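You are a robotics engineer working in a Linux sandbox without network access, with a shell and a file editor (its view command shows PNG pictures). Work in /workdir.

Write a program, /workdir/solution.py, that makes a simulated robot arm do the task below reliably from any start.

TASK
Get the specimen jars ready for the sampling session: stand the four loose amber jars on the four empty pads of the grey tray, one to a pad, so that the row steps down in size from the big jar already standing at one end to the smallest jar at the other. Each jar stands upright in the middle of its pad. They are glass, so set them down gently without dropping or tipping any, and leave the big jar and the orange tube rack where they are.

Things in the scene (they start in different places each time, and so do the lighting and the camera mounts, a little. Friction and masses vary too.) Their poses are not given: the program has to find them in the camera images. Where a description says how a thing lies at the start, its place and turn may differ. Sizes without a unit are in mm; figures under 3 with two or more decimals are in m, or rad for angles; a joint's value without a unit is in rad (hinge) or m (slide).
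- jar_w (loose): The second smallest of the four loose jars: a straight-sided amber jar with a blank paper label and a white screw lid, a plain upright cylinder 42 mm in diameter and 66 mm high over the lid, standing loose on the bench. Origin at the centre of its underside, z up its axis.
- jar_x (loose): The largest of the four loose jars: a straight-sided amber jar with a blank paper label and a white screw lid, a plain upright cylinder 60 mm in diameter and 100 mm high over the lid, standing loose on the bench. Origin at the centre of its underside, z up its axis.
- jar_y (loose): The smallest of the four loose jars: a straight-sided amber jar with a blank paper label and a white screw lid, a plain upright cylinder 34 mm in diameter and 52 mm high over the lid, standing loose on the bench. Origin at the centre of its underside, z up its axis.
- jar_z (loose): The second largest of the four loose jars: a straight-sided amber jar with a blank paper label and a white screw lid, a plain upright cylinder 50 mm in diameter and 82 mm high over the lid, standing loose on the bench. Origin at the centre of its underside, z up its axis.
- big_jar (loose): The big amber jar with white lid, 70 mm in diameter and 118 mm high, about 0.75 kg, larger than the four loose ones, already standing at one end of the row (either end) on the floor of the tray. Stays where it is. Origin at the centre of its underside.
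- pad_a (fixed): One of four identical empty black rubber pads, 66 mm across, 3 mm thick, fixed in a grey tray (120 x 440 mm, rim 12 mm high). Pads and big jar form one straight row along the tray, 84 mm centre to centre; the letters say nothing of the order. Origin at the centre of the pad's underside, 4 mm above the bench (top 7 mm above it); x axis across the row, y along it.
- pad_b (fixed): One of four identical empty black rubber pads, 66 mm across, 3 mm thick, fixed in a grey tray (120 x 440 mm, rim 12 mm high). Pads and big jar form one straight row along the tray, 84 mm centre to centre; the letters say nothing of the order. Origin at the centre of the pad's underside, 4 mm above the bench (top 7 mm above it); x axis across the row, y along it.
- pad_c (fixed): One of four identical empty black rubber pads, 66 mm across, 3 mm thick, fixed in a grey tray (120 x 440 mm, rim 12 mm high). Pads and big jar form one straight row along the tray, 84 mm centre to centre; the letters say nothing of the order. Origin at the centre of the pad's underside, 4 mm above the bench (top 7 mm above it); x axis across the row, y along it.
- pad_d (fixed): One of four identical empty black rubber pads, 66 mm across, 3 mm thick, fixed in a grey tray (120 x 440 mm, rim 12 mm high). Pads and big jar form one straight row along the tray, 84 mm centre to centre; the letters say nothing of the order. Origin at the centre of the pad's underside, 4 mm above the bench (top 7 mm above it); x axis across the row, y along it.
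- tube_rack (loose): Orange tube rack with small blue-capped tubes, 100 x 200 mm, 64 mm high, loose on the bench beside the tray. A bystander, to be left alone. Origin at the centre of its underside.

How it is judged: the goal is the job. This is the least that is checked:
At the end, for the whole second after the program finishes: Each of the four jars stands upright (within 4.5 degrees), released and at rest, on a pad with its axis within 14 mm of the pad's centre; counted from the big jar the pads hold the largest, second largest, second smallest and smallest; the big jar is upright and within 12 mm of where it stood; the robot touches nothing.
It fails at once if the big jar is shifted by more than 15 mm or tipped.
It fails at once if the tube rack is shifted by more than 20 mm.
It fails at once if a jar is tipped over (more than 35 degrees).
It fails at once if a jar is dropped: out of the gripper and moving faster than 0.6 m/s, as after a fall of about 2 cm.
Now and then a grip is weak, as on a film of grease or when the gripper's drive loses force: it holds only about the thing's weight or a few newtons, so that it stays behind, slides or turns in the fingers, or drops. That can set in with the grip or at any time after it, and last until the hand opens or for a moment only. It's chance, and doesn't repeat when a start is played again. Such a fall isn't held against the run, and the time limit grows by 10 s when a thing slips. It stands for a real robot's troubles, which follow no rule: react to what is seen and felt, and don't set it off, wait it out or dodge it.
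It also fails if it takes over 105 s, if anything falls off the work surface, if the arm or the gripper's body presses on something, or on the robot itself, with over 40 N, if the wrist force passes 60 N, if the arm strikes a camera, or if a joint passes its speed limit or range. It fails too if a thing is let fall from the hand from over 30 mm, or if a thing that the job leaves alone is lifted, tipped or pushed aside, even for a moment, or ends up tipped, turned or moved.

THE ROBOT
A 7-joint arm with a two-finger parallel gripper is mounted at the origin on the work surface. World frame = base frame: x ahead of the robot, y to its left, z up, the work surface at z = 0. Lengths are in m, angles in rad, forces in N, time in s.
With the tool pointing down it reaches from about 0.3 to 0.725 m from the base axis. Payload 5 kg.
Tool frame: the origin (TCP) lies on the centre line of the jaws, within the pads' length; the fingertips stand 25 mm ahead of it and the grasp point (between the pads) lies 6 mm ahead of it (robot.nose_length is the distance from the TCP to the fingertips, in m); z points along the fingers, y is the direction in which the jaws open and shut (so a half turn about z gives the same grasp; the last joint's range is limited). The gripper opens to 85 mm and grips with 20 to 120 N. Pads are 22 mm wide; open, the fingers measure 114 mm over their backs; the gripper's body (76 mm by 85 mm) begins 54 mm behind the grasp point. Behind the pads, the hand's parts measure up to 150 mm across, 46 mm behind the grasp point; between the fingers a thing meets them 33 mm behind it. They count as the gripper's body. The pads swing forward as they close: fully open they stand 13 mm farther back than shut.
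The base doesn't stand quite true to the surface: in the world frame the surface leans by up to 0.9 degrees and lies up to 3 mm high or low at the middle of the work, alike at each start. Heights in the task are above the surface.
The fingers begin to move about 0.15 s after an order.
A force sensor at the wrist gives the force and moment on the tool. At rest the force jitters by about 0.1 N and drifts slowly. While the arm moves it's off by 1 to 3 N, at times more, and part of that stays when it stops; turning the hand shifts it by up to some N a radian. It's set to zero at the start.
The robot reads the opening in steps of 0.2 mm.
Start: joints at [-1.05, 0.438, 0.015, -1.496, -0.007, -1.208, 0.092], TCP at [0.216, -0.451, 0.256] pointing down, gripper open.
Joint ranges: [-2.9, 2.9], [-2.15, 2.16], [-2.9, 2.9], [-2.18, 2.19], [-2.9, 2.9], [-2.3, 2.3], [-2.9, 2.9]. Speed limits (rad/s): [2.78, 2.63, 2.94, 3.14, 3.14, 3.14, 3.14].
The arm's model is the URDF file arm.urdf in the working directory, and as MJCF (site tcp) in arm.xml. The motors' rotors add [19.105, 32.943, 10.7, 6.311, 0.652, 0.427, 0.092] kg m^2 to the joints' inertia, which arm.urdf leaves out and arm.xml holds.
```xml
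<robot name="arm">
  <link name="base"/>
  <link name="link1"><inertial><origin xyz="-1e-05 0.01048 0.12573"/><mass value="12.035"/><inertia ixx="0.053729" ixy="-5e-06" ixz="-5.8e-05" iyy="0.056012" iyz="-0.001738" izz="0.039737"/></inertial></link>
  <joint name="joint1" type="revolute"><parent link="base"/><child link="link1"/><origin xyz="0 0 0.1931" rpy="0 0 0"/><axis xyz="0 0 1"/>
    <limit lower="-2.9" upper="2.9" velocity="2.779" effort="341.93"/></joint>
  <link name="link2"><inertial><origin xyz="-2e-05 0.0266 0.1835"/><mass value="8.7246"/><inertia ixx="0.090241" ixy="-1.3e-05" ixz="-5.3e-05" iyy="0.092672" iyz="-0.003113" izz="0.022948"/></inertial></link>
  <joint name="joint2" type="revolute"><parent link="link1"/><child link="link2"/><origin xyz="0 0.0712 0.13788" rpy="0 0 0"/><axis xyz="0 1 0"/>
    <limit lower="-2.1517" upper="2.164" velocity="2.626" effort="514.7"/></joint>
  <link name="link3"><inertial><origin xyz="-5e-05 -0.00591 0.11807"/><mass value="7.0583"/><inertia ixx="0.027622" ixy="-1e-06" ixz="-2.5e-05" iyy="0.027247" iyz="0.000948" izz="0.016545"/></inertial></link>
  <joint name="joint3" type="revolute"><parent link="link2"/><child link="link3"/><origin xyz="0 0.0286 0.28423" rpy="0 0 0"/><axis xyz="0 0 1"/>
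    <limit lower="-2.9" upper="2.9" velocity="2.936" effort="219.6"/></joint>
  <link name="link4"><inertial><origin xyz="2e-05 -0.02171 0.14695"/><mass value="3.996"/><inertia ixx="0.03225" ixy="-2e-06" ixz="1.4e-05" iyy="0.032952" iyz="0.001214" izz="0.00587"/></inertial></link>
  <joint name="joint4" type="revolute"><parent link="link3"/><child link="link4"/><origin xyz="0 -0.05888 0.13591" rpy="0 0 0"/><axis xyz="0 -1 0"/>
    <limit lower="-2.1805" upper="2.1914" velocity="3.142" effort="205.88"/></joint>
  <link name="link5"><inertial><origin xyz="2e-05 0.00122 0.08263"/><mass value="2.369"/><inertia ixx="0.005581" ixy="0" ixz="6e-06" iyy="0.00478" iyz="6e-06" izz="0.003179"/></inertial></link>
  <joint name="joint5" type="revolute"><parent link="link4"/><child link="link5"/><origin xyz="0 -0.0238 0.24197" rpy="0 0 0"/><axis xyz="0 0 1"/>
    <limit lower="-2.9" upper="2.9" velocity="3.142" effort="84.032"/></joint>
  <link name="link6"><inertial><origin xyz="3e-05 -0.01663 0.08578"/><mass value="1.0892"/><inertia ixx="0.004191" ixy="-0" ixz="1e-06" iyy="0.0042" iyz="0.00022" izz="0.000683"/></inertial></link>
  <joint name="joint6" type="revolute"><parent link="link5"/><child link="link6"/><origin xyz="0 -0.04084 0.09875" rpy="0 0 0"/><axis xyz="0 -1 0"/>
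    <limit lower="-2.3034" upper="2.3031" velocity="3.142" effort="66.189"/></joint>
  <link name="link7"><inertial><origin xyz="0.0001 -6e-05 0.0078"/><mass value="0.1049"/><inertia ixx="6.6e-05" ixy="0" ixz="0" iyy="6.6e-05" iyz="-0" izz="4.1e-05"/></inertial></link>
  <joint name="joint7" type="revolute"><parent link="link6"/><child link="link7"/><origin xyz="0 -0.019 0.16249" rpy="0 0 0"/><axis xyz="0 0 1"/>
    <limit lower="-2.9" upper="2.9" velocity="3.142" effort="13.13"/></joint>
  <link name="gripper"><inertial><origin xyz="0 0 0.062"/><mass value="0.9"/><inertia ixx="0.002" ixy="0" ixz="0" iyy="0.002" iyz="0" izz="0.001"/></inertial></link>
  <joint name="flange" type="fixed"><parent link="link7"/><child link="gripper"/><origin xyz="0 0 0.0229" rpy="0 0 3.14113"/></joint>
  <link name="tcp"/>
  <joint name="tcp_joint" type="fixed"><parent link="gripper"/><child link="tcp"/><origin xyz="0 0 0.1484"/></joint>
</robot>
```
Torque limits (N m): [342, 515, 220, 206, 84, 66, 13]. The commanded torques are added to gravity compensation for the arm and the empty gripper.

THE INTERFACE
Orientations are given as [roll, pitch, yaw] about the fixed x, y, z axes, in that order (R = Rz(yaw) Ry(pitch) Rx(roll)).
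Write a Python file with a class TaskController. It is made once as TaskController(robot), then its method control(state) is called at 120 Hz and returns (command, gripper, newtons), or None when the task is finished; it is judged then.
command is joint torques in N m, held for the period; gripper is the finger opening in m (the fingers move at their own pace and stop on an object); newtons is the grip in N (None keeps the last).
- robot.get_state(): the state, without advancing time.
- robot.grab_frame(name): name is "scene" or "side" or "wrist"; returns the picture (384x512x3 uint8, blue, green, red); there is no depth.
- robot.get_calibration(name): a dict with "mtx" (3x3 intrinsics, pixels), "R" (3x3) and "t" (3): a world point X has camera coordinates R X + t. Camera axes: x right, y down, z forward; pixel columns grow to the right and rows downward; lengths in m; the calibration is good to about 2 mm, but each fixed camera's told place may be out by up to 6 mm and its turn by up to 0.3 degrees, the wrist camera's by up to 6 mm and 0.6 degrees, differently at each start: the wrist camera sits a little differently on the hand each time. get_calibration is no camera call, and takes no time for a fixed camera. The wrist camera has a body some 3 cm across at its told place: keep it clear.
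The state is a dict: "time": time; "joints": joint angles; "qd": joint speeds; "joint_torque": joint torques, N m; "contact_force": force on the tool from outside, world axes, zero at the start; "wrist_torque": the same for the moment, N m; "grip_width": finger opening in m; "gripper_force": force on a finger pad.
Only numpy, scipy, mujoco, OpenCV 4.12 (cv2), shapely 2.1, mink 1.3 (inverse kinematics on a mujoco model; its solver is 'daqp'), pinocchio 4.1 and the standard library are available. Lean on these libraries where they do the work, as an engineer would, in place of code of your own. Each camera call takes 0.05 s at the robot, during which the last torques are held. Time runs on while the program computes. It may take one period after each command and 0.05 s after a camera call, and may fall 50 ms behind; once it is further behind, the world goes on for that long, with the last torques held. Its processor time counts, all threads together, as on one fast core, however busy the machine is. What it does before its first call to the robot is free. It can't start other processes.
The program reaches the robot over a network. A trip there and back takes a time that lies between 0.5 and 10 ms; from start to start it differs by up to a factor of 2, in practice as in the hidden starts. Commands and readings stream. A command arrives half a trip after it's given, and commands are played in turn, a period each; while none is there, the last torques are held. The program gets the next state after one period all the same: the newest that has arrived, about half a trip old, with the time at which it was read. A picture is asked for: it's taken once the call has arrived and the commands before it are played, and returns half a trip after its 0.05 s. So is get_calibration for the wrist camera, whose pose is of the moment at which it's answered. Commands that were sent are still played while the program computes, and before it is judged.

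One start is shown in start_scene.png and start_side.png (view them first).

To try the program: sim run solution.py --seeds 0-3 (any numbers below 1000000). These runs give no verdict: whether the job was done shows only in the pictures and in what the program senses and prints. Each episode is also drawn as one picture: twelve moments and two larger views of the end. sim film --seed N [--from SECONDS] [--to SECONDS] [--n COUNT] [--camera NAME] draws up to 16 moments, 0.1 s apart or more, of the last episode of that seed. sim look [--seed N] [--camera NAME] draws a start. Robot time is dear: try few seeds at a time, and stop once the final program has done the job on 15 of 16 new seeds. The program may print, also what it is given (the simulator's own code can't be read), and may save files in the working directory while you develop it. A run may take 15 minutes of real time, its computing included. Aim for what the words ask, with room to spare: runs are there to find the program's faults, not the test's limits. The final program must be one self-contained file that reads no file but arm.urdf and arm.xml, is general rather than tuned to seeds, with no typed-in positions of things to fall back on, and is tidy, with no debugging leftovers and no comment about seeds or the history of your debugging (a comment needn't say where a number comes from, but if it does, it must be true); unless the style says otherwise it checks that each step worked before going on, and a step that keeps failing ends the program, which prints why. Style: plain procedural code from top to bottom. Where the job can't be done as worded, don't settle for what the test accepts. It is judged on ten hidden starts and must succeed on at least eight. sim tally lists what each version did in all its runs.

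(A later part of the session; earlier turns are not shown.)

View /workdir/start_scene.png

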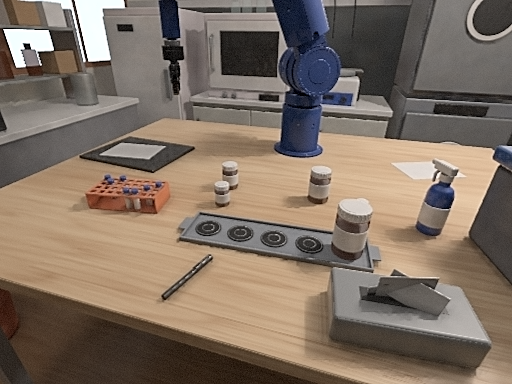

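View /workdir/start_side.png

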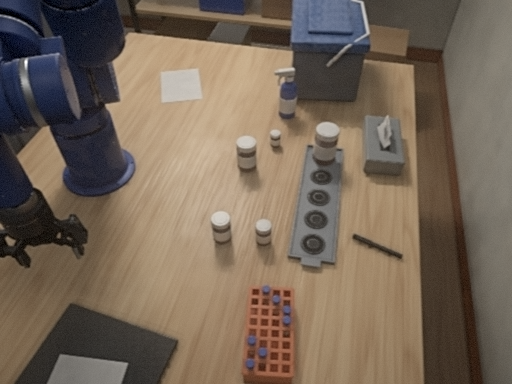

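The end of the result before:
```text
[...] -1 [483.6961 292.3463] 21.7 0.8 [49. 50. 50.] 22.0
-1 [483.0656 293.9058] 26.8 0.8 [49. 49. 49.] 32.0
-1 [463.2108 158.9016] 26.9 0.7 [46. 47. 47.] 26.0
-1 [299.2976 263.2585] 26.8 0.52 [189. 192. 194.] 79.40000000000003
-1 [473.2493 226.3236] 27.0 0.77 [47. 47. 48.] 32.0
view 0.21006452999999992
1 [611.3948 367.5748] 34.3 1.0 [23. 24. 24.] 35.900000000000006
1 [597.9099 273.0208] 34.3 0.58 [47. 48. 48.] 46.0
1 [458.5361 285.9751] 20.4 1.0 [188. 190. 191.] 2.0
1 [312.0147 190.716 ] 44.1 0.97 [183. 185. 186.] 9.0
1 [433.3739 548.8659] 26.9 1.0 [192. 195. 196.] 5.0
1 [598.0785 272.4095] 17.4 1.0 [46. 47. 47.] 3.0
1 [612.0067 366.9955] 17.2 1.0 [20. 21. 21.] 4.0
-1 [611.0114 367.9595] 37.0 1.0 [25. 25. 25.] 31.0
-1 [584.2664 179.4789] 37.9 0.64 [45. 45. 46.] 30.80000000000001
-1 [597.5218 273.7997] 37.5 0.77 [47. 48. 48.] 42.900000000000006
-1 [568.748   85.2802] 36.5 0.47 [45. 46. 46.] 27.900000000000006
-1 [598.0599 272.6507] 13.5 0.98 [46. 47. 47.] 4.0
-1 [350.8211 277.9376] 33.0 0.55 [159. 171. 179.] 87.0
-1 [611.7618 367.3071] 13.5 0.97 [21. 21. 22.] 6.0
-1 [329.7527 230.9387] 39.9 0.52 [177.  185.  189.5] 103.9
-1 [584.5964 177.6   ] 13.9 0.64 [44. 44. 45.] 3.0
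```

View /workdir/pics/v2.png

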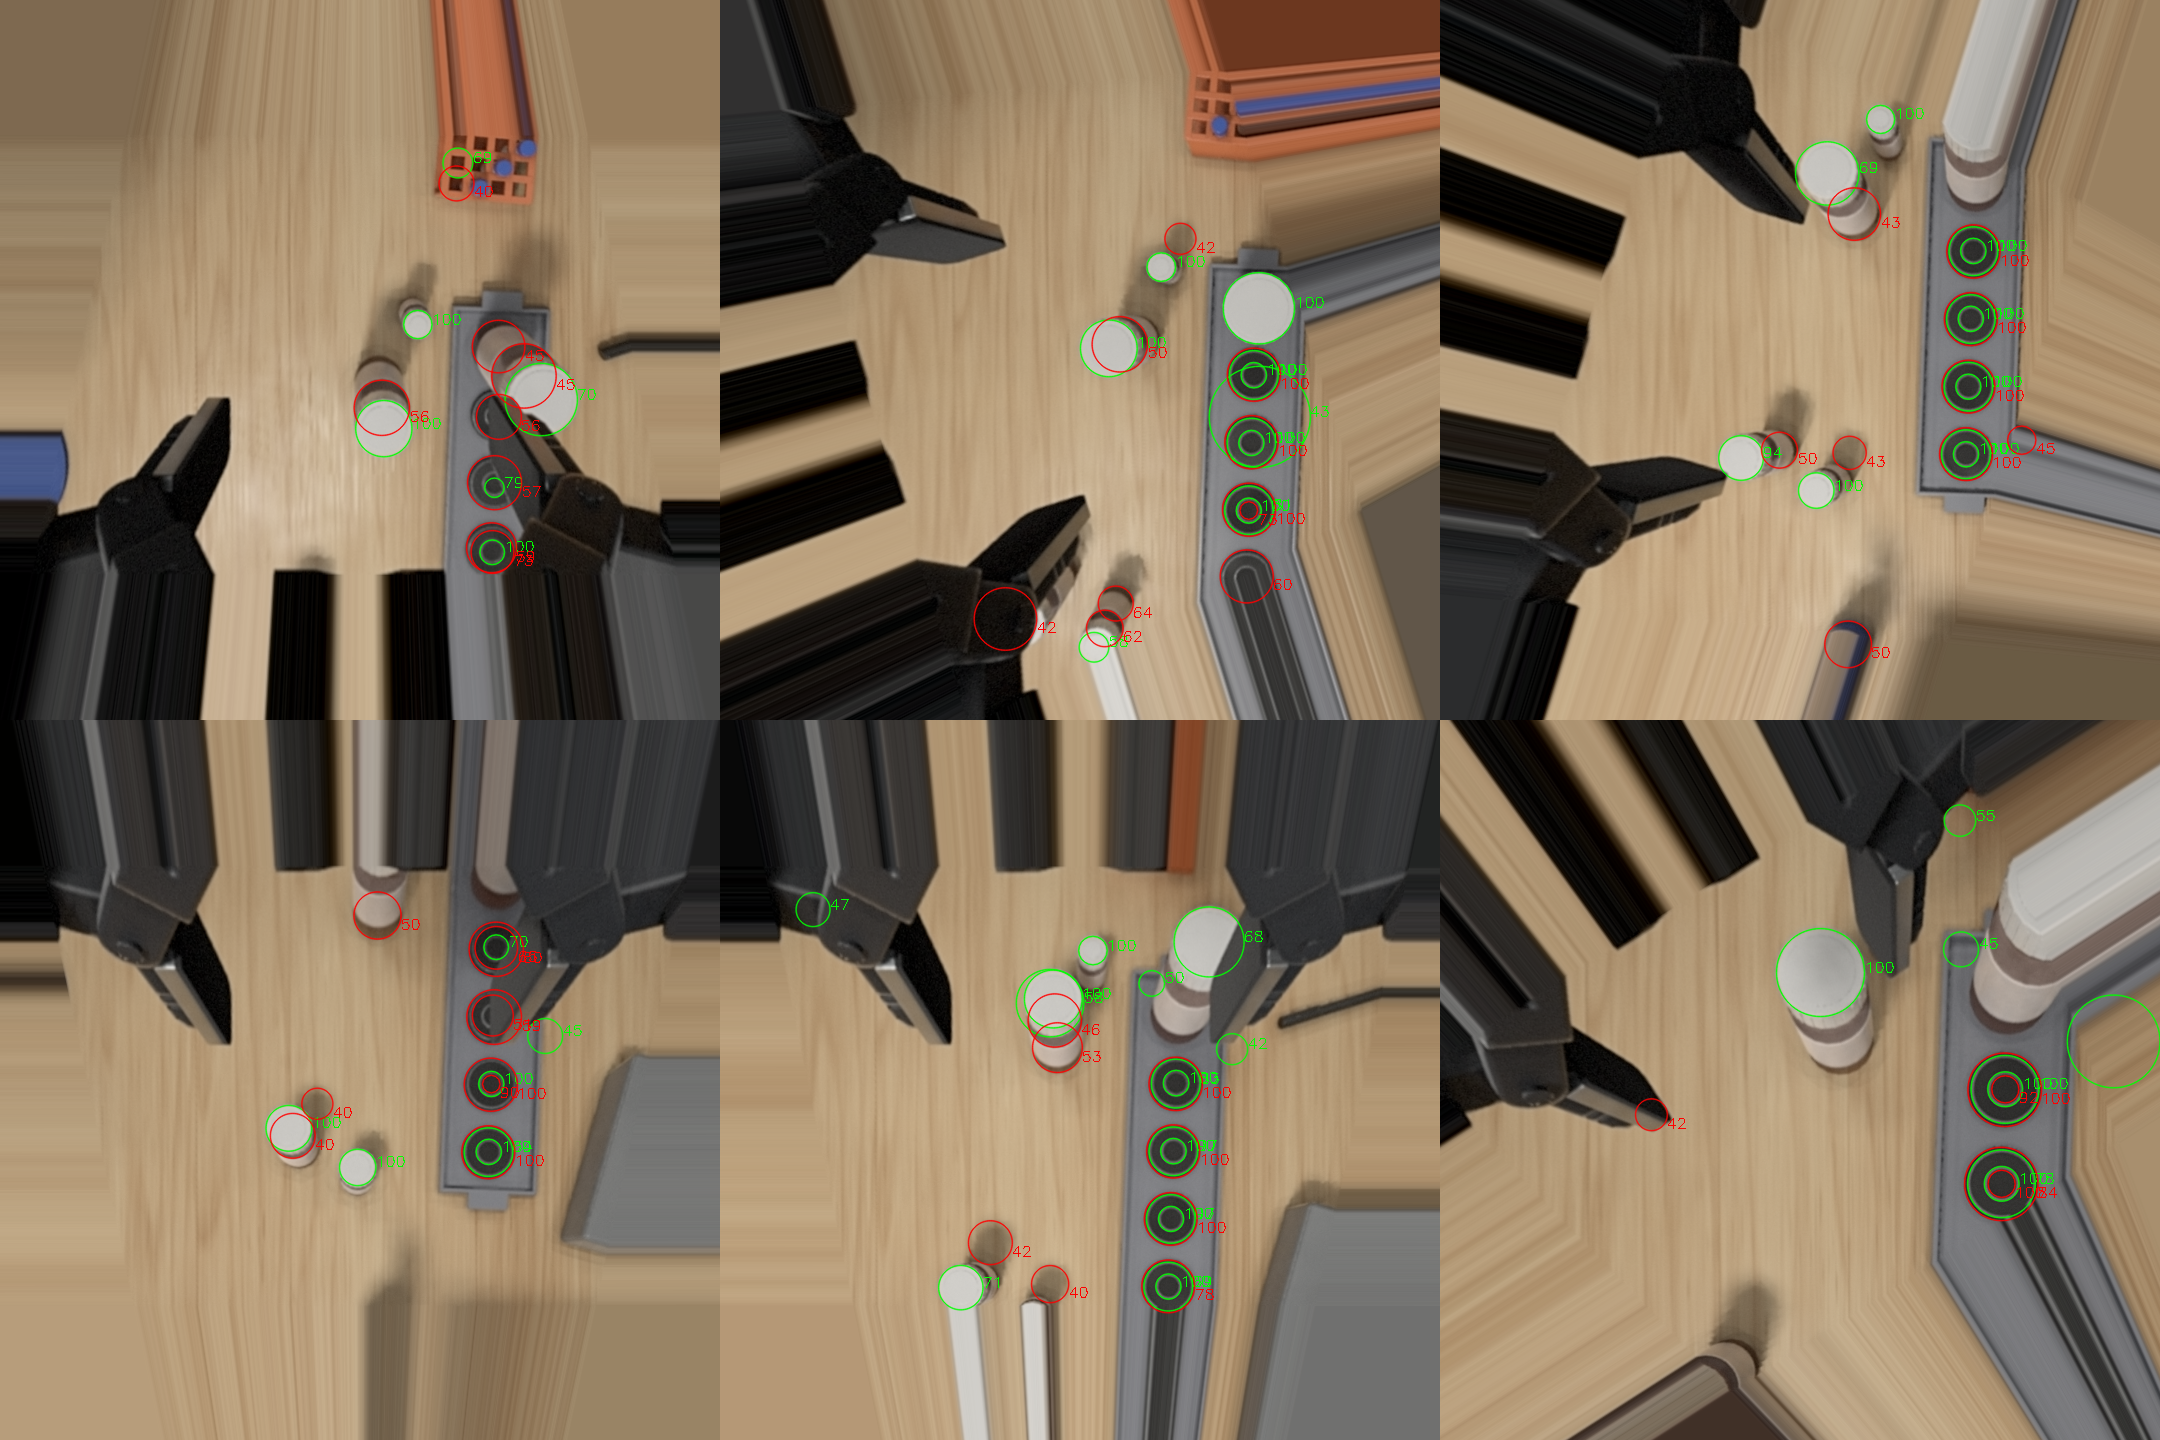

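```bash
cd /workdir; cat > solution.py <<'E'
"""Stand four jars on the pads of the tray, stepping down in size from the big jar.

The wrist camera surveys the bench; one least-squares fit gives the jars, the row of pads,
the lean of the bench and the camera's true mount. The jars are then moved, largest first:
look, grip, carry low, lower until contact is felt, release, look again.

Steps that take time are generators which yield one robot command per control period.
A hand pose is the vector [x, y, z, roll, pitch, yaw] of the TCP. Units: m, rad, N, s.
"""
from types import SimpleNamespace

import cv2
import mink
import mujoco
import numpy as np
from scipy.ndimage import map_coordinates
from scipy.optimize import least_squares
from scipy.spatial.transform import Rotation

# The things: radius and height of the jars from the largest down, and the tray.
BIG = "big jar"
JARS = {BIG: (0.035, 0.118), "60 mm jar": (0.030, 0.100), "50 mm jar": (0.025, 0.082),
        "42 mm jar": (0.021, 0.066), "34 mm jar": (0.017, 0.052)}
PAD_RADIUS, PAD_TOP, PAD_PITCH = 0.033, 0.007, 0.084
TRAY_FLOOR, TRAY_RIM, TRAY_HALF = 0.004, 0.012, np.array([0.22, 0.06])

# The servo: bandwidth, and the Coulomb and viscous friction of each joint.
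PERIOD = 1 / 120
BANDWIDTH = np.array([22, 22, 22, 24, 30, 30, 35.0])
COULOMB = np.array([17.7, 38.0, 14.0, 12.5, 4.3, 5.0, 0.84])
VISCOUS = np.array([23.0, 40.0, 12.0, 8.0, 1.0, 1.0, 0.4])

# The handling.
FULL_OPENING = 0.085
GRIP_FORCE = 50.0
GRIP_DEPTH = 0.014      # of the TCP below the top of the lid
HOVER = 0.195           # TCP height for looking at a jar and for travel with an empty hand
CARRY = 0.022           # height of a carried jar's underside above the bench
MARGIN = 0.015          # clearance wanted between the hand or its load and other things
TOUCH = 5.0             # force that counts as contact when a jar is lowered
BUMP = 12.0             # force that stops any other move near things
ON_PAD = 0.005          # largest accepted distance of a jar from its pad's centre
ATTEMPTS = 4

# Viewpoints (x, y, yaw) that cover the arm's reach. The first five are always used.
SURVEY_HEIGHT = 0.38
SURVEY = [(0.47, -0.27, -1.57), (0.56, -0.12, -0.3), (0.56, 0.12, 0.3), (0.47, 0.25, 1.57),
          (0.48, 0.03, 1.57), (0.42, 0.18, 0.3), (0.58, 0.0, 0.0), (0.42, -0.18, -0.3),
          (0.52, -0.08, -1.57)]

# Pictures are warped to those of a camera looking straight down, where level discs are circles.
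PLAN_FOCAL, PLAN_SIZE = 400.0, 720
SPOKES = np.array([[np.cos(a), np.sin(a)] for a in np.arange(64) * 2 * np.pi / 64])


class Failure(Exception):
    """A step has failed for good; the message says why."""


# ---------------------------------------------------------------- motion

def make_arm(robot):
    model = mujoco.MjModel.from_xml_path("arm.xml")
    model.opt.gravity[:] = 0  # the robot compensates gravity itself
    return SimpleNamespace(
        robot=robot, model=model, data=mujoco.MjData(model), reference=mink.Configuration(model),
        hand_task=mink.FrameTask("tcp", "site", position_cost=1.0, orientation_cost=0.5),
        elbow_task=mink.PostureTask(model, cost=[0, 0, 0.02, 0, 0, 0, 0], gain=0.02),
        limits=[mink.ConfigurationLimit(model)], state=None, pose=None, speed=np.zeros(7),
        integral=np.zeros(7), force=np.zeros(3), opening=FULL_OPENING)


def start_arm(arm):
    """Start the reference motion from where the arm stands."""
    arm.reference.update(arm.state["joints"])
    arm.elbow_task.set_target(arm.state["joints"])
    hand = arm.reference.get_transform_frame_to_world("tcp", "site")
    roll, pitch, yaw = Rotation.from_matrix(hand.rotation().as_matrix()).as_euler("xyz")
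    arm.pose = np.r_[hand.translation(), roll % (2 * np.pi), pitch, yaw]


def pointing_down(xy, z, yaw):
    return np.array([xy[0], xy[1], z, np.pi, 0.0, yaw])


def servo(arm, pose, step=PERIOD):
    """One period of computed-torque control; the reference takes `step` seconds to reach `pose`."""
    arm.pose = pose
    arm.hand_task.set_target(mink.SE3.from_rotation_and_translation(
        mink.SO3.from_rpy_radians(*pose[3:]), pose[:3]))
    speed = mink.solve_ik(arm.reference, [arm.hand_task, arm.elbow_task], step, "daqp",
                          damping=1e-6, limits=arm.limits)
    arm.reference.integrate_inplace(speed, step)
    acceleration = (speed - arm.speed) / step
    arm.speed = speed
    error = arm.reference.q - speed * PERIOD - arm.state["joints"]
    arm.integral += 3.0 * PERIOD * error
    data = arm.data
    data.qpos[:], data.qvel[:] = arm.state["joints"], speed
    data.qacc[:] = (acceleration + BANDWIDTH ** 2 * (error + arm.integral)
                    + 1.6 * BANDWIDTH * (speed - arm.state["qd"]))
    mujoco.mj_inverse(arm.model, data)
    torque = data.qfrc_inverse + COULOMB * np.tanh(speed / 0.01) + VISCOUS * speed
    yield torque, arm.opening, GRIP_FORCE
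    arm.force += 0.5 * (arm.state["contact_force"] - arm.force)


def hold(arm, seconds):
    for _ in range(round(seconds / PERIOD)):
        yield from servo(arm, arm.pose)


def follow(arm, path, seconds, stop=None):
    """Run along path(0..1) with least jerk. Brake and return False if stop() turns true."""
    yield from servo(arm, arm.pose)
    clock, then, rate = 0.0, arm.state["time"], 0.0
    phase = 0.0
    while clock < seconds:
        if stop and stop():
            for share in np.linspace(1, 0, 2 + int(np.abs(arm.speed).max() * 40))[1:]:
                phase = min(phase + share * rate * PERIOD, 1.0)
                yield from servo(arm, path(phase))
            return False
        step = max(arm.state["time"] - then, PERIOD)
        clock, then = clock + step, arm.state["time"]
        u = min(clock / seconds, 1.0)
        phase, rate = u ** 3 * (10 - 15 * u + 6 * u * u), 30 * (u - u * u) ** 2 / seconds
        yield from servo(arm, path(phase), step)
    return True


def move(arm, goal, speed=0.45, stop=None):
    """Move in a straight line, no faster than `speed`."""
    start, change = arm.pose, goal - arm.pose
    length, turn = np.linalg.norm(change[:3]), np.abs(change[3:]).max()
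    seconds = max(1.875 * length / speed, 2.0 * np.sqrt(length), 0.95 * turn, 0.6 * np.sqrt(turn), 0.1)
    return (yield from follow(arm, lambda s: start + s * change, seconds, stop))


def move_to_height(arm, z, speed=0.45, stop=None):
    return (yield from move(arm, np.r_[arm.pose[:2], z, arm.pose[3:]], speed, stop))


def force_guard(arm, limit):
    """A stop condition: the force on the hand has changed by more than `limit` since now."""
    before = arm.force.copy()
    return lambda: np.linalg.norm(arm.force - before) > limit


def set_fingers(arm, opening):
    """Order an opening and wait until the fingers have come to rest."""
    arm.opening = opening
    yield from hold(arm, 0.25)
    for _ in range(20):
        before = arm.state["grip_width"]
        yield from hold(arm, 0.1)
        if abs(arm.state["grip_width"] - before) < 0.0005:
            return


# ---------------------------------------------------------------- vision

def take_view(arm, camera):
    """A picture with its camera's intrinsics K, rotation R (world to camera) and centre C."""
    image = arm.robot.grab_frame(camera)
    told = arm.robot.get_calibration(camera)
    R = np.array(told["R"])
    return SimpleNamespace(image=image, K=np.array(told["mtx"]), R=R, C=-R.T @ told["t"])


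def remounted(view, mount):
    """The view with a mount correction (turn, shift; in camera axes) applied."""
    return SimpleNamespace(image=view.image, K=view.K, R=cv2.Rodrigues(mount[:3])[0] @ view.R,
                           C=view.C + view.R.T @ mount[3:])


def trace_circle(grey, centre, radius, nadir, sign):
    """Refine a circle around a bright (sign 1) or dark (sign -1) disc.

    A lid is traced only where its top is seen against the background, not above its own side.
    Returns the centre, the radius and the share of the outline that fits.
    """
    design = np.c_[SPOKES, np.ones(len(SPOKES))]
    for reach in (4 + 0.08 * radius, 2.5, 2.0):
        steps = np.arange(-reach, reach, 0.25)
        points = centre + SPOKES[:, None] * (radius + steps)[:, None]
        profile = map_coordinates(grey, [points[..., 1], points[..., 0]], order=1, output=float)
        slope = cv2.GaussianBlur(-sign * np.gradient(profile, 0.25, axis=1), (7, 1), 2)
        peak = slope.argmax(axis=1)
        outline = (SPOKES @ (nadir - centre) - radius < 0.05 * PLAN_FOCAL) | (sign < 0)
        edge = outline & (slope.max(axis=1) > 2.5) & (peak > 0) & (peak < len(steps) - 1)
        if edge.sum() < 16:
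            return centre, radius, 0.0
        weight = edge * 1.0
        for _ in range(5):
            change = np.linalg.lstsq(design * weight[:, None], steps[peak] * weight, rcond=None)[0]
            misfit = steps[peak] - design @ change
            weight = edge / np.hypot(1, misfit / 0.5)
        centre, radius = centre + change[:2], radius + change[2]
    return centre, radius, np.sum(edge & (np.abs(misfit) < 0.6 + 0.015 * radius)) / outline.sum()


def disc_kind(plan, centre, radius):
    """1 for the even white of a lid, -1 for the black of a pad, otherwise 0."""
    points = (centre + SPOKES[:, None] * radius * np.array([[0.2], [0.6], [0.7]])).reshape(-1, 2)
    column, row = np.clip(points, 0, PLAN_SIZE - 1).astype(int).T
    colours = plan[row, column].astype(float)
    blue, _, red = np.median(colours, axis=0)
    spread = np.percentile(np.abs(colours[:, 0] - blue), 80)
    if blue > 105 and blue > 0.8 * red and spread < 25:
        return 1
    return -1 if red < 105 and blue > 0.75 * red else 0


def find_discs(view):
    """Lids and pads in a wrist view: name, ray to the centre (camera axes), radius per unit depth."""
    nadir = PLAN_SIZE / 2 + 1.3 * PLAN_FOCAL * view.R[2, :2] / view.R[2, 2]
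    to_plan = np.array([[PLAN_FOCAL, 0, -nadir[0]], [0, PLAN_FOCAL, -nadir[1]], [0, 0, -1]])
    plan = cv2.warpPerspective(view.image, to_plan @ view.R.T @ np.linalg.inv(view.K),
                               (PLAN_SIZE, PLAN_SIZE), borderValue=(90, 130, 170))
    # An opening of the blue channel wipes out the thin light rings on the pads.
    grey = cv2.morphologyEx(plan[..., 0], cv2.MORPH_OPEN,
                            cv2.getStructuringElement(cv2.MORPH_ELLIPSE, (5, 5)))
    circles = cv2.HoughCircles(cv2.GaussianBlur(grey, (0, 0), 1), cv2.HOUGH_GRADIENT_ALT, 1.5, 4,
                               param1=120, param2=0.5, minRadius=10, maxRadius=90)
    shapes = {1: JARS, -1: {"pad": (PAD_RADIUS, PAD_TOP)}}
    discs = []
    for x, y, radius in [] if circles is None else circles[0]:
        sign = disc_kind(plan, np.array([x, y]), radius)
        if sign == 0:
            continue
        centre, radius, fit = trace_circle(grey, np.array([x, y]), radius, nadir, sign)
        if fit < 0.8 or any(np.linalg.norm(centre - d.centre) < radius for d in discs):
            continue
        size = radius / PLAN_FOCAL
        for name, (true_radius, height) in shapes[sign].items():
            if abs(size * (view.C[2] - height) / true_radius - 1) < 0.09:
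                ray = view.R @ np.r_[(centre - nadir) / PLAN_FOCAL, -1]
                discs.append(SimpleNamespace(name=name, centre=centre, ray=ray, size=size))
    return discs


def disc_position(view, disc, z):
    """Where the disc's centre is if it lies at height z."""
    ray = view.R.T @ disc.ray
    return view.C[:2] + ray[:2] * (z - view.C[2]) / ray[2]


def bench_height(plane, xy):
    """The plane is given by its height at the middle of the reach and its two slopes."""
    return plane[0] + (xy - np.array([0.5, 0.0])) @ plane[1:]


def top_height(name):
    """Height of a disc above the bench at the start."""
    return PAD_TOP if name == "pad" else JARS[name][1] + (TRAY_FLOOR if name == BIG else 0.0)


def row_place(row, index):
    """Centre of a place in the row (x, y, heading); place 0 is the big jar's."""
    return row[:2] + index * PAD_PITCH * np.array([np.cos(row[2]), np.sin(row[2])])


def match_discs(views):
    """First guesses for the jars and the row, and the sightings that agree with them."""
    seen = [SimpleNamespace(view=i, disc=d, xy=disc_position(v, d, top_height(d.name)))
            for i, v in enumerate(views) for d in v.discs]
    jars, sightings = {}, []
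    for name in JARS:
        own = [s for s in seen if s.disc.name == name]
        groups = [[s for s in own if np.linalg.norm(s.xy - other.xy) < 0.03] for other in own]
        group = max(groups, key=len, default=[])
        if len(group) < (1 if len(views) == len(SURVEY) else 2):
            raise Failure(f"the {name} was not found")
        jars[name] = np.mean([s.xy for s in group], axis=0)
        sightings += group
    pads = [s for s in seen if s.disc.name == "pad" and np.linalg.norm(s.xy - jars[BIG]) < 4.5 * PAD_PITCH]
    if len(pads) < 4:
        raise Failure("the pads were not found")
    along = np.median([(s.xy - jars[BIG]) / np.linalg.norm(s.xy - jars[BIG]) for s in pads], axis=0)
    row = np.r_[jars[BIG], np.arctan2(along[1], along[0])]
    for s in pads:
        s.place = round(np.linalg.norm(s.xy - jars[BIG]) / PAD_PITCH)
    pads = [s for s in pads if s.place > 0 and np.linalg.norm(s.xy - row_place(row, s.place)) < 0.03]
    if len({s.place for s in pads}) < 4:
        raise Failure("not all four pads were found")
    return jars, row, sightings + pads


def fit_scene(views):
    """Fit the camera mount, the bench plane, the row and the jars to all sightings at once."""
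    jars, row, sightings = match_discs(views)
    tolerance = np.array([0.007] * 3 + [0.004] * 3 + [0.002, 0.01, 0.01])

    def unpack(x):
        return SimpleNamespace(mount=x[:6], plane=x[6:9], row=x[9:12],
                               jars=dict(zip(jars, x[12:].reshape(-1, 2))))

    def misfits(x):
        scene = unpack(x)
        true_views = [remounted(v, scene.mount) for v in views]
        errors = []
        for s in sightings:
            name = s.disc.name
            xy = row_place(scene.row, s.place) if name == "pad" else scene.jars[name]
            z = bench_height(scene.plane, xy) + top_height(name)
            errors.append((disc_position(true_views[s.view], s.disc, z) - xy) / 0.0007)
        return np.r_[np.ravel(errors), x[:9] / tolerance]

    guess = np.r_[np.zeros(9), row, np.ravel(list(jars.values()))]
    fit = least_squares(misfits, guess, loss="soft_l1", x_scale=0.01, ftol=1e-3, max_nfev=25)
    if np.median(np.abs(fit.fun)) > 3:
        raise Failure("the views of the bench do not agree")
    return unpack(fit.x)


def tray_distance(scene, xy):
    """How far points are outside the tray's outline (negative inside)."""
    c, s = np.cos(scene.row[2]), np.sin(scene.row[2])
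    local = (xy - row_place(scene.row, 2)) @ np.array([[c, -s], [s, c]])
    return np.max(np.abs(local) - TRAY_HALF, axis=-1)


def find_clutter(scene, views):
    """Columns (x, y, radius, top) of other things near the work: cells no view shows bare bench through."""
    cells = np.mgrid[0.2:0.85:0.012, -0.6:0.6:0.012].reshape(2, -1).T
    to_jars = np.min([np.linalg.norm(cells - xy, axis=1) - JARS[n][0] for n, xy in scene.jars.items()], axis=0)
    to_tray = tray_distance(scene, cells)
    cells = cells[(np.minimum(to_jars, to_tray) < 0.13) & (to_jars > 0.025) & (to_tray > 0.01)]
    levels = np.arange(0.03, 0.25, 0.03)
    points = np.array([np.c_[cells, np.full(len(cells), z)] for z in levels])
    solid = np.ones(points.shape[:2], bool)
    for view in views:
        pixels = (points - view.C) @ view.R.T @ view.K.T
        pixels = np.round(pixels[..., :2] / pixels[..., 2:]).astype(int)
        inside = np.all((pixels >= 0) & (pixels < view.image.shape[1::-1]), axis=-1)
        colour = np.log(cv2.blur(view.image, (3, 3))[pixels[inside][:, 1], pixels[inside][:, 0]] + 5.0)
        tint = colour[:, :2] - colour[:, 2:]
        if len(tint):
            solid[inside] &= np.any(np.abs(tint - np.median(tint, axis=0)) > [0.2, 0.1], axis=1)
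    standing = solid[0]
    tops = (solid * levels[:, None]).max(axis=0) + 0.03
    return np.c_[cells, np.full(len(cells), 0.008), tops][standing]


def survey(arm):
    """Look over the bench until the five jars and the four pads are found."""
    fixed_views = [take_view(arm, "scene"), take_view(arm, "side")]
    views = []
    for x, y, yaw in SURVEY:
        yield from move(arm, pointing_down((x, y), SURVEY_HEIGHT, yaw), speed=0.6)
        yield from hold(arm, 0.15)
        view = take_view(arm, "wrist")
        view.discs = find_discs(view)
        views.append(view)
        if len(views) < 5:
            continue
        try:
            scene = fit_scene(views)
        except Failure:
            if len(views) == len(SURVEY):
                raise
            continue
        scene.clutter = find_clutter(scene, fixed_views + [remounted(v, scene.mount) for v in views])
        return scene


# ---------------------------------------------------------------- planning

def footing(scene, xy):
    """World height of what a jar at xy stands on: a pad, the tray's floor or the bench."""
    on_pad = any(np.linalg.norm(xy - row_place(scene.row, i)) < PAD_RADIUS for i in range(1, 5))
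    raised = PAD_TOP if on_pad else TRAY_FLOOR if tray_distance(scene, xy) < 0 else 0.0
    return bench_height(scene.plane, xy) + raised


def grip_height(scene, name, xy):
    return footing(scene, xy) + JARS[name][1] - GRIP_DEPTH


def jaw_opening(name):
    return min(2 * JARS[name][0] + 0.028, FULL_OPENING)


def obstacles(scene, name):
    """Columns (x, y, radius, top) of everything but the named jar."""
    jars = [[*xy, JARS[n][0], footing(scene, xy) + JARS[n][1]] for n, xy in scene.jars.items() if n != name]
    return np.vstack([jars, scene.clutter])


def hand_parts(name, opening):
    """The hand and its jar as upright prisms: x offset, half sizes in x and y, rounding, underside."""
    radius, height = JARS[name]
    return np.array([[0.0, 0.0, 0.0, radius, GRIP_DEPTH - height],          # jar
                     [0.0, 0.014, opening / 2 + 0.015, 0.0, -0.025],        # fingers
                     [0.0, 0.020, opening / 2 + 0.028, 0.0, 0.010],         # finger joints
                     [0.0, 0.020, 0.075, 0.0, 0.028],                       # linkage
                     [0.0, 0.038, 0.043, 0.0, 0.048],                       # body
                     [0.085, 0.020, 0.020, 0.0, 0.095]])                    # camera


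def clearance(poses, parts, columns):
    """For each downward pose, the least distance between the parts and the columns."""
    dx, dy = columns[:, 0] - poses[:, :1], columns[:, 1] - poses[:, 1:2]
    c, s = np.cos(poses[:, 5:]), np.sin(poses[:, 5:])
    offset, half_x, half_y, rounding, underside = parts.T[:, :, None, None]
    beside = np.hypot(np.maximum(np.abs(c * dx + s * dy - offset) - half_x, 0),
                      np.maximum(np.abs(c * dy - s * dx) - half_y, 0)) - rounding - columns[:, 2]
    above = poses[:, 2:3] + underside - columns[:, 3]
    return np.maximum(beside, above).min(axis=(0, 2))


def choose_yaw(scene, name, xy, preferred):
    """The turn of the hand that leaves the open fingers room around a jar at xy."""
    yaws = preferred + np.radians(np.arange(-270, 271, 7.5))
    yaws = yaws[np.abs(yaws - np.arctan2(xy[1], xy[0])) < 2.5]  # range of the last joint
    poses = np.array([pointing_down(xy, grip_height(scene, name, xy), yaw) for yaw in yaws])
    room = clearance(poses, hand_parts(name, jaw_opening(name))[1:], obstacles(scene, name))
    best = np.argmax(np.minimum(room, 1.5 * MARGIN) - 0.003 * np.abs(yaws - preferred))
    if room[best] < 0:
        raise Failure(f"there is no room for the fingers around the {name}")
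    return yaws[best]


def curve(start, bend, end):
    """The quadratic Bezier curve from one pose to another."""
    return lambda s: (1 - s) ** 2 * start + 2 * s * (1 - s) * bend + s ** 2 * end


def plan_carry(scene, name, start, end):
    """The lowest, then the shortest, clear curve between two grip poses, and its length."""
    parts, columns = hand_parts(name, 2 * JARS[name][0]), obstacles(scene, name)
    shares = np.linspace(0, 1, 30)[:, None]
    shifts = np.mgrid[-0.28:0.281:0.04, -0.28:0.281:0.04].reshape(2, -1).T
    for height in np.arange(CARRY, 0.16, 0.03):
        a, b = start.copy(), end.copy()
        for pose in (a, b):
            pose[2] += bench_height(scene.plane, pose[:2]) + height - footing(scene, pose[:2])
        wanted = min(MARGIN, 0.9 * clearance(np.array([a, b]), parts, columns).min())
        for shift in sorted(shifts, key=np.linalg.norm):
            path = curve(a, (a + b) / 2 + np.r_[shift, 0, 0, 0, 0], b)
            poses = path(shares)
            reach = np.linalg.norm(poses[:, :2], axis=1)
            in_reach = reach.min() > min(0.37, reach[0] - 0.002) and reach.max() < max(0.7, reach[-1] + 0.002)
            if in_reach and clearance(poses, parts, columns).min() >= wanted:
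                return path, np.linalg.norm(np.diff(poses[:, :3], axis=0), axis=1).sum()
    raise Failure(f"there is no clear way to the pad for the {name}")


# ---------------------------------------------------------------- handling

def look_for(arm, scene, name):
    """Take a picture from here; if it shows the jar standing, note its place and return True."""
    yield from hold(arm, 0.15)
    view = remounted(take_view(arm, "wrist"), scene.mount)
    for disc in find_discs(view):
        if disc.name == name:
            xy = disc_position(view, disc, JARS[name][1])
            scene.jars[name] = disc_position(view, disc, footing(scene, xy) + JARS[name][1])
            return True
    return False


def locate(arm, scene, name, yaw):
    """Find the jar from above its last known place, from higher up and other sides if need be."""
    for height, turn in ((HOVER, 0.0), (0.28, 0.0), (SURVEY_HEIGHT, -0.8 * np.sign(yaw))):
        yield from move(arm, pointing_down(scene.jars[name], height, yaw + turn))
        if (yield from look_for(arm, scene, name)):
            return
    raise Failure(f"the {name} is no longer to be seen standing upright")


def holds(arm, name):
    return abs(arm.state["grip_width"] - 2 * JARS[name][0]) < 0.004


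def grip(arm, scene, name, yaw):
    """Come down around the jar and close on it. Returns what went wrong, or None."""
    xy = scene.jars[name]
    arm.opening = jaw_opening(name)
    yield from move(arm, pointing_down(xy, HOVER, yaw))
    if not (yield from move_to_height(arm, grip_height(scene, name, xy), 0.18, force_guard(arm, BUMP))):
        return "the hand met something on the way down"
    yield from set_fingers(arm, 0.0)
    if not holds(arm, name):
        return f"the fingers closed to {arm.state['grip_width'] * 1000:.0f} mm"
    return None


def carry(arm, scene, name, goal):
    """Lift the gripped jar and take it to above the goal. Returns what went wrong, or None."""
    path, length = plan_carry(scene, name, arm.pose, goal)
    take_view(arm, "wrist")
    yield from move(arm, path(0.0), 0.12)
    yield from hold(arm, 0.1)
    take_view(arm, "wrist")
    bumped = force_guard(arm, BUMP)
    turn = abs(goal[5] - arm.pose[5])
    seconds = max(1.875 * length / 0.25, 3.0 * np.sqrt(length), 1.5 * turn, 0.4)
    if not (yield from follow(arm, path, seconds, lambda: bumped() or not holds(arm, name))):
        return "the jar met something or left the fingers"
    take_view(arm, "wrist")
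    return None


def set_down(arm, scene, name):
    """Lower the jar until it is felt to stand, or until it must."""
    standing = grip_height(scene, name, arm.pose[:2])
    yield from hold(arm, 0.15)
    touched = force_guard(arm, TOUCH)
    yield from move_to_height(arm, standing + 0.004, 0.05, touched)
    while not touched() and arm.pose[2] > standing - 0.005:
        yield from servo(arm, arm.pose - [0, 0, 0.008 * PERIOD, 0, 0, 0])


def release(arm, name):
    """Open the fingers and leave straight up."""
    yield from set_fingers(arm, jaw_opening(name))
    if arm.state["grip_width"] < 2 * JARS[name][0] + 0.01:
        raise Failure("the fingers do not open")
    yield from move_to_height(arm, HOVER, 0.3)


def stand_on_pad(arm, scene, name, pad):
    """Move one jar until it is seen standing in the middle of its pad."""
    across = scene.row[2] % np.pi  # with this yaw the jaws open across the row
    for attempt in range(ATTEMPTS + 1):
        pad_yaw = choose_yaw(scene, name, pad, across)
        yield from locate(arm, scene, name, choose_yaw(scene, name, scene.jars[name], pad_yaw))
        miss = np.linalg.norm(scene.jars[name] - pad)
        if miss < ON_PAD:
            print(f"The {name} stands {miss * 1000:.1f} mm from the centre of its pad.")
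            return
        if attempt == ATTEMPTS:
            raise Failure(f"the {name} is still off its pad after {ATTEMPTS} attempts")
        trouble = yield from grip(arm, scene, name, choose_yaw(scene, name, scene.jars[name], arm.pose[5]))
        if not trouble:
            trouble = yield from carry(arm, scene, name, pointing_down(pad, grip_height(scene, name, pad), pad_yaw))
            yield from set_down(arm, scene, name)
            scene.jars[name] = arm.pose[:2].copy()
        if trouble:
            print(f"Trouble with the {name}: {trouble}.")
        yield from release(arm, name)


def do_task(arm):
    start_arm(arm)
    try:
        scene = yield from survey(arm)
        for place, name in enumerate(JARS):
            if name != BIG:
                yield from stand_on_pad(arm, scene, name, row_place(scene.row, place))
        print("All four jars stand on their pads.")
    except Failure as reason:
        print(f"Stopped: {reason}.")
    yield from hold(arm, 0.2)


class TaskController:
    def __init__(self, robot):
        self.arm = make_arm(robot)
        self.commands = do_task(self.arm)

    def control(self, state):
        self.arm.state = state
        return next(self.commands, None)
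E
cat > off.py <<'E'
import glob,pickle,time,sys
from solution import *
np.set_printoptions(precision=2,suppress=True,linewidth=200)
maps=[]
for f in sorted(glob.glob('d/s*.pkl'))+['d/old.pk']:
    out,L=pickle.load(open(f,'rb'))
    V=[SimpleNamespace(image=o[1],K=o[2]['mtx'],R=o[2]['R'],C=-o[2]['R'].T@o[2]['t']) for o in out]
    t=time.process_time()
    for v in V[2:]: v.discs=find_discs(v); print([(d.name[:3],round(float(d.size*(v.C[2]-top_height(d.name))*2000),1)) for d in v.discs])
    t1=time.process_time()
    sc=fit_scene(V[2:7]);t2=time.process_time()
    sc.clutter=find_clutter(sc,V[:2]+[remounted(v,sc.mount) for v in V[2:7]]);t3=time.process_time()
    print(f,(t1-t)/6,t2-t1,t3-t2,'mount',np.degrees(sc.mount[:3]),sc.mount[3:]*1e3,'plane',sc.plane[0]*1e3,np.degrees(sc.plane[1:]),'big-row',(sc.jars[BIG]-sc.row[:2])*1e3,{k:v for k,v in sc.jars.items()})
    for v in V[2:]:
        w=remounted(v,sc.mount);e=[]
        for d in v.discs:
            xy=disc_position(w,d,top_height(d.name));xy=disc_position(w,d,top_height(d.name)+bench_height(sc.plane,xy))
            e.append(min(np.linalg.norm(xy-p) for p in list(sc.jars.values())+[row_place(sc.row,i) for i in range(1,5)])*1e3)
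        print('   ',np.array(e))
    m=np.full((450,600,3),255,np.uint8);P=lambda p:(int(300+p[1]*500),int(p[0]*500))
    for c in sc.clutter: cv2.circle(m,P(c),3,(int(c[3]*900),0,255-int(c[3]*900)),-1)
    for n,p in sc.jars.items(): cv2.circle(m,P(p),int(JARS[n][0]*500),(0,128,255),-1)
    for i,n in enumerate(JARS):
        if i==0: continue
        pad=row_place(sc.row,i);cv2.circle(m,P(pad),16,(0,0,0),1)
        t=time.process_time()
        py=choose_yaw(sc,n,pad,sc.row[2]%np.pi);y=choose_yaw(sc,n,sc.jars[n],py)
        path,l=plan_carry(sc,n,pointing_down(sc.jars[n],grip_height(sc,n,sc.jars[n]),y),pointing_down(pad,grip_height(sc,n,pad),py))
        print(n,np.degrees([y,py]),l,path(0)[2]-grip_height(sc,n,sc.jars[n]),time.process_time()-t)
        cv2.polylines(m,[np.array([P(p) for p in path(np.linspace(0,1,20)[:,None])])],False,(0,160,0));sc.jars[n]=pad
    maps.append(m)
cv2.imwrite('pics/m.png',np.vstack([np.hstack(maps[:3]),np.hstack(maps[3:6])]))
E
OMP_NUM_THREADS=1 OPENBLAS_NUM_THREADS=1 python3 off.py
```

View /workdir/pics/m.png

```text
[('pad', 65.2), ('pad', 65.4), ('pad', 65.5), ('60 ', 56.5), ('34 ', 31.2)]
[('big', 65.7), ('pad', 64.7), ('pad', 65.0), ('60 ', 56.6), ('42 ', 38.7), ('34 ', 31.7)]
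[('pad', 65.8), ('50 ', 46.7), ('60 ', 56.8), ('42 ', 40.1), ('34 ', 31.5)]
[('42 ', 40.0), ('50 ', 47.5)]
[('big', 66.8), ('pad', 65.3), ('60 ', 56.8), ('34 ', 31.8), ('42 ', 39.7)]
[('pad', 64.6), ('60 ', 56.6), ('42 ', 39.3), ('34 ', 31.2)]
d/s213462807.pkl 0.13866282166666669 0.046889529999999846 0.012633720000000181 mount [-0.03  0.17  0.21] [-1.04 -2.67 -3.18] plane -0.4213000108760675 [-0.79 -0.23] big-row [1.27 0.5 ] {'big jar': array([0.7 , 0.03]), '60 mm jar': array([ 0.45, -0.13]), '50 mm jar': array([0.37, 0.23]), '42 mm jar': array([0.53, 0.1 ]), '34 mm jar': array([ 0.55, -0.1 ])}
    [0.06 0.06 0.13 0.15 0.07]
    [0.14 0.07 0.18 0.24 0.18 0.22]
    [0.17 0.22 0.15 0.47 0.16]
    [0.43 0.22]
    [0.14 0.23 0.18 0.19 0.11]
    [0.14 0.21 0.55 0.33]
60 mm jar [81.66 81.66] 0.2903241959937637 0.021999999999999992 0.012246760000000023
50 mm jar [81.66 81.66] 0.48218710472167514 0.082 0.08780257000000002
42 mm jar [81.66 81.66] 0.4551238665752376 0.021999999999999992 0.029438520000000024
34 mm jar [81.66 81.66] 0.2470121849054781 0.022 0.008155939999999973
[('big', 67.3), ('42 ', 39.3), ('50 ', 46.8)]
[('pad', 65.9), ('pad', 66.1), ('big', 67.7), ('pad', 66.6), ('pad', 65.9), ('42 ', 40.0), ('50 ', 47.7)]
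[('pad', 66.0), ('pad', 65.6), ('pad', 65.4), ('pad', 65.8), ('60 ', 58.0), ('42 ', 39.1), ('34 ', 31.8)]
[('pad', 65.8), ('pad', 66.0), ('34 ', 32.0), ('pad', 67.0), ('60 ', 58.0)]
[('pad', 66.4), ('pad', 66.1), ('pad', 65.6), ('pad', 65.6), ('60 ', 56.5), ('50 ', 47.5), ('42 ', 40.1)]
[('pad', 65.6), ('pad', 65.2), ('60 ', 57.7), ('50 ', 47.0)]
d/s213462831.pkl 0.1425718583333333 0.04250023000000036 0.011498179999999802 mount [-0.11 -0.18 -0.14] [-0.45  0.79 -0.1 ] plane -0.10433710337501334 [-0.67 -0.35] big-row [1.38 0.6 ] {'big jar': array([ 0.61, -0.2 ]), '60 mm jar': array([0.44, 0.09]), '50 mm jar': array([ 0.44, -0.1 ]), '42 mm jar': array([ 0.4 , -0.23]), '34 mm jar': array([0.41, 0.23])}
    [0.23 0.25 0.3 ]
    [0.12 0.04 0.23 0.18 0.33 0.53 0.4 ]
    [0.33 0.18 0.07 0.05 0.19 0.3  0.06]
    [0.1  0.1  0.07 0.15 0.43]
    [0.13 0.04 0.09 0.11 0.4  0.39 0.24]
    [0.24 0.23 0.8  0.57]
60 mm jar [91.69 91.69] 0.26445143440862307 0.022000000000000006 0.0032463499999999534
50 mm jar [91.69 91.69] 0.17871432163515114 0.021999999999999992 0.0033430199999999743
42 mm jar [91.69 91.69] 0.3779074335900772 0.021999999999999992 0.010021510000000067
34 mm jar [91.69 91.69] 0.2080277381915674 0.022 0.0036813100000001597
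[('60 ', 55.9), ('34 ', 31.7)]
[('pad', 65.1), ('60 ', 56.3), ('big', 66.8), ('34 ', 31.9), ('pad', 65.3)]
[('pad', 65.3), ('pad', 64.8), ('pad', 64.8), ('pad', 65.0), ('60 ', 56.7), ('50 ', 46.5), ('34 ', 31.3)]
[('pad', 65.1), ('pad', 65.0), ('42 ', 39.2), ('50 ', 47.5)]
[('pad', 65.4), ('pad', 65.1), ('pad', 64.6), ('60 ', 57.4), ('34 ', 31.7)]
[('pad', 64.3), ('pad', 64.0), ('60 ', 56.5)]
Traceback (most recent call last):
  File "/workdir/off.py", line 11, in <module>
    sc=fit_scene(V[2:7]);t2=time.process_time()
  File "/workdir/solution.py", line 292, in fit_scene
    jars, row, sightings = match_discs(views)
                           ~~~~~~~~~~~^^^^^^^
  File "/workdir/solution.py", line 274, in match_discs
    raise Failure(f"the {name} was not found")
solution.Failure: the big jar was not found
```

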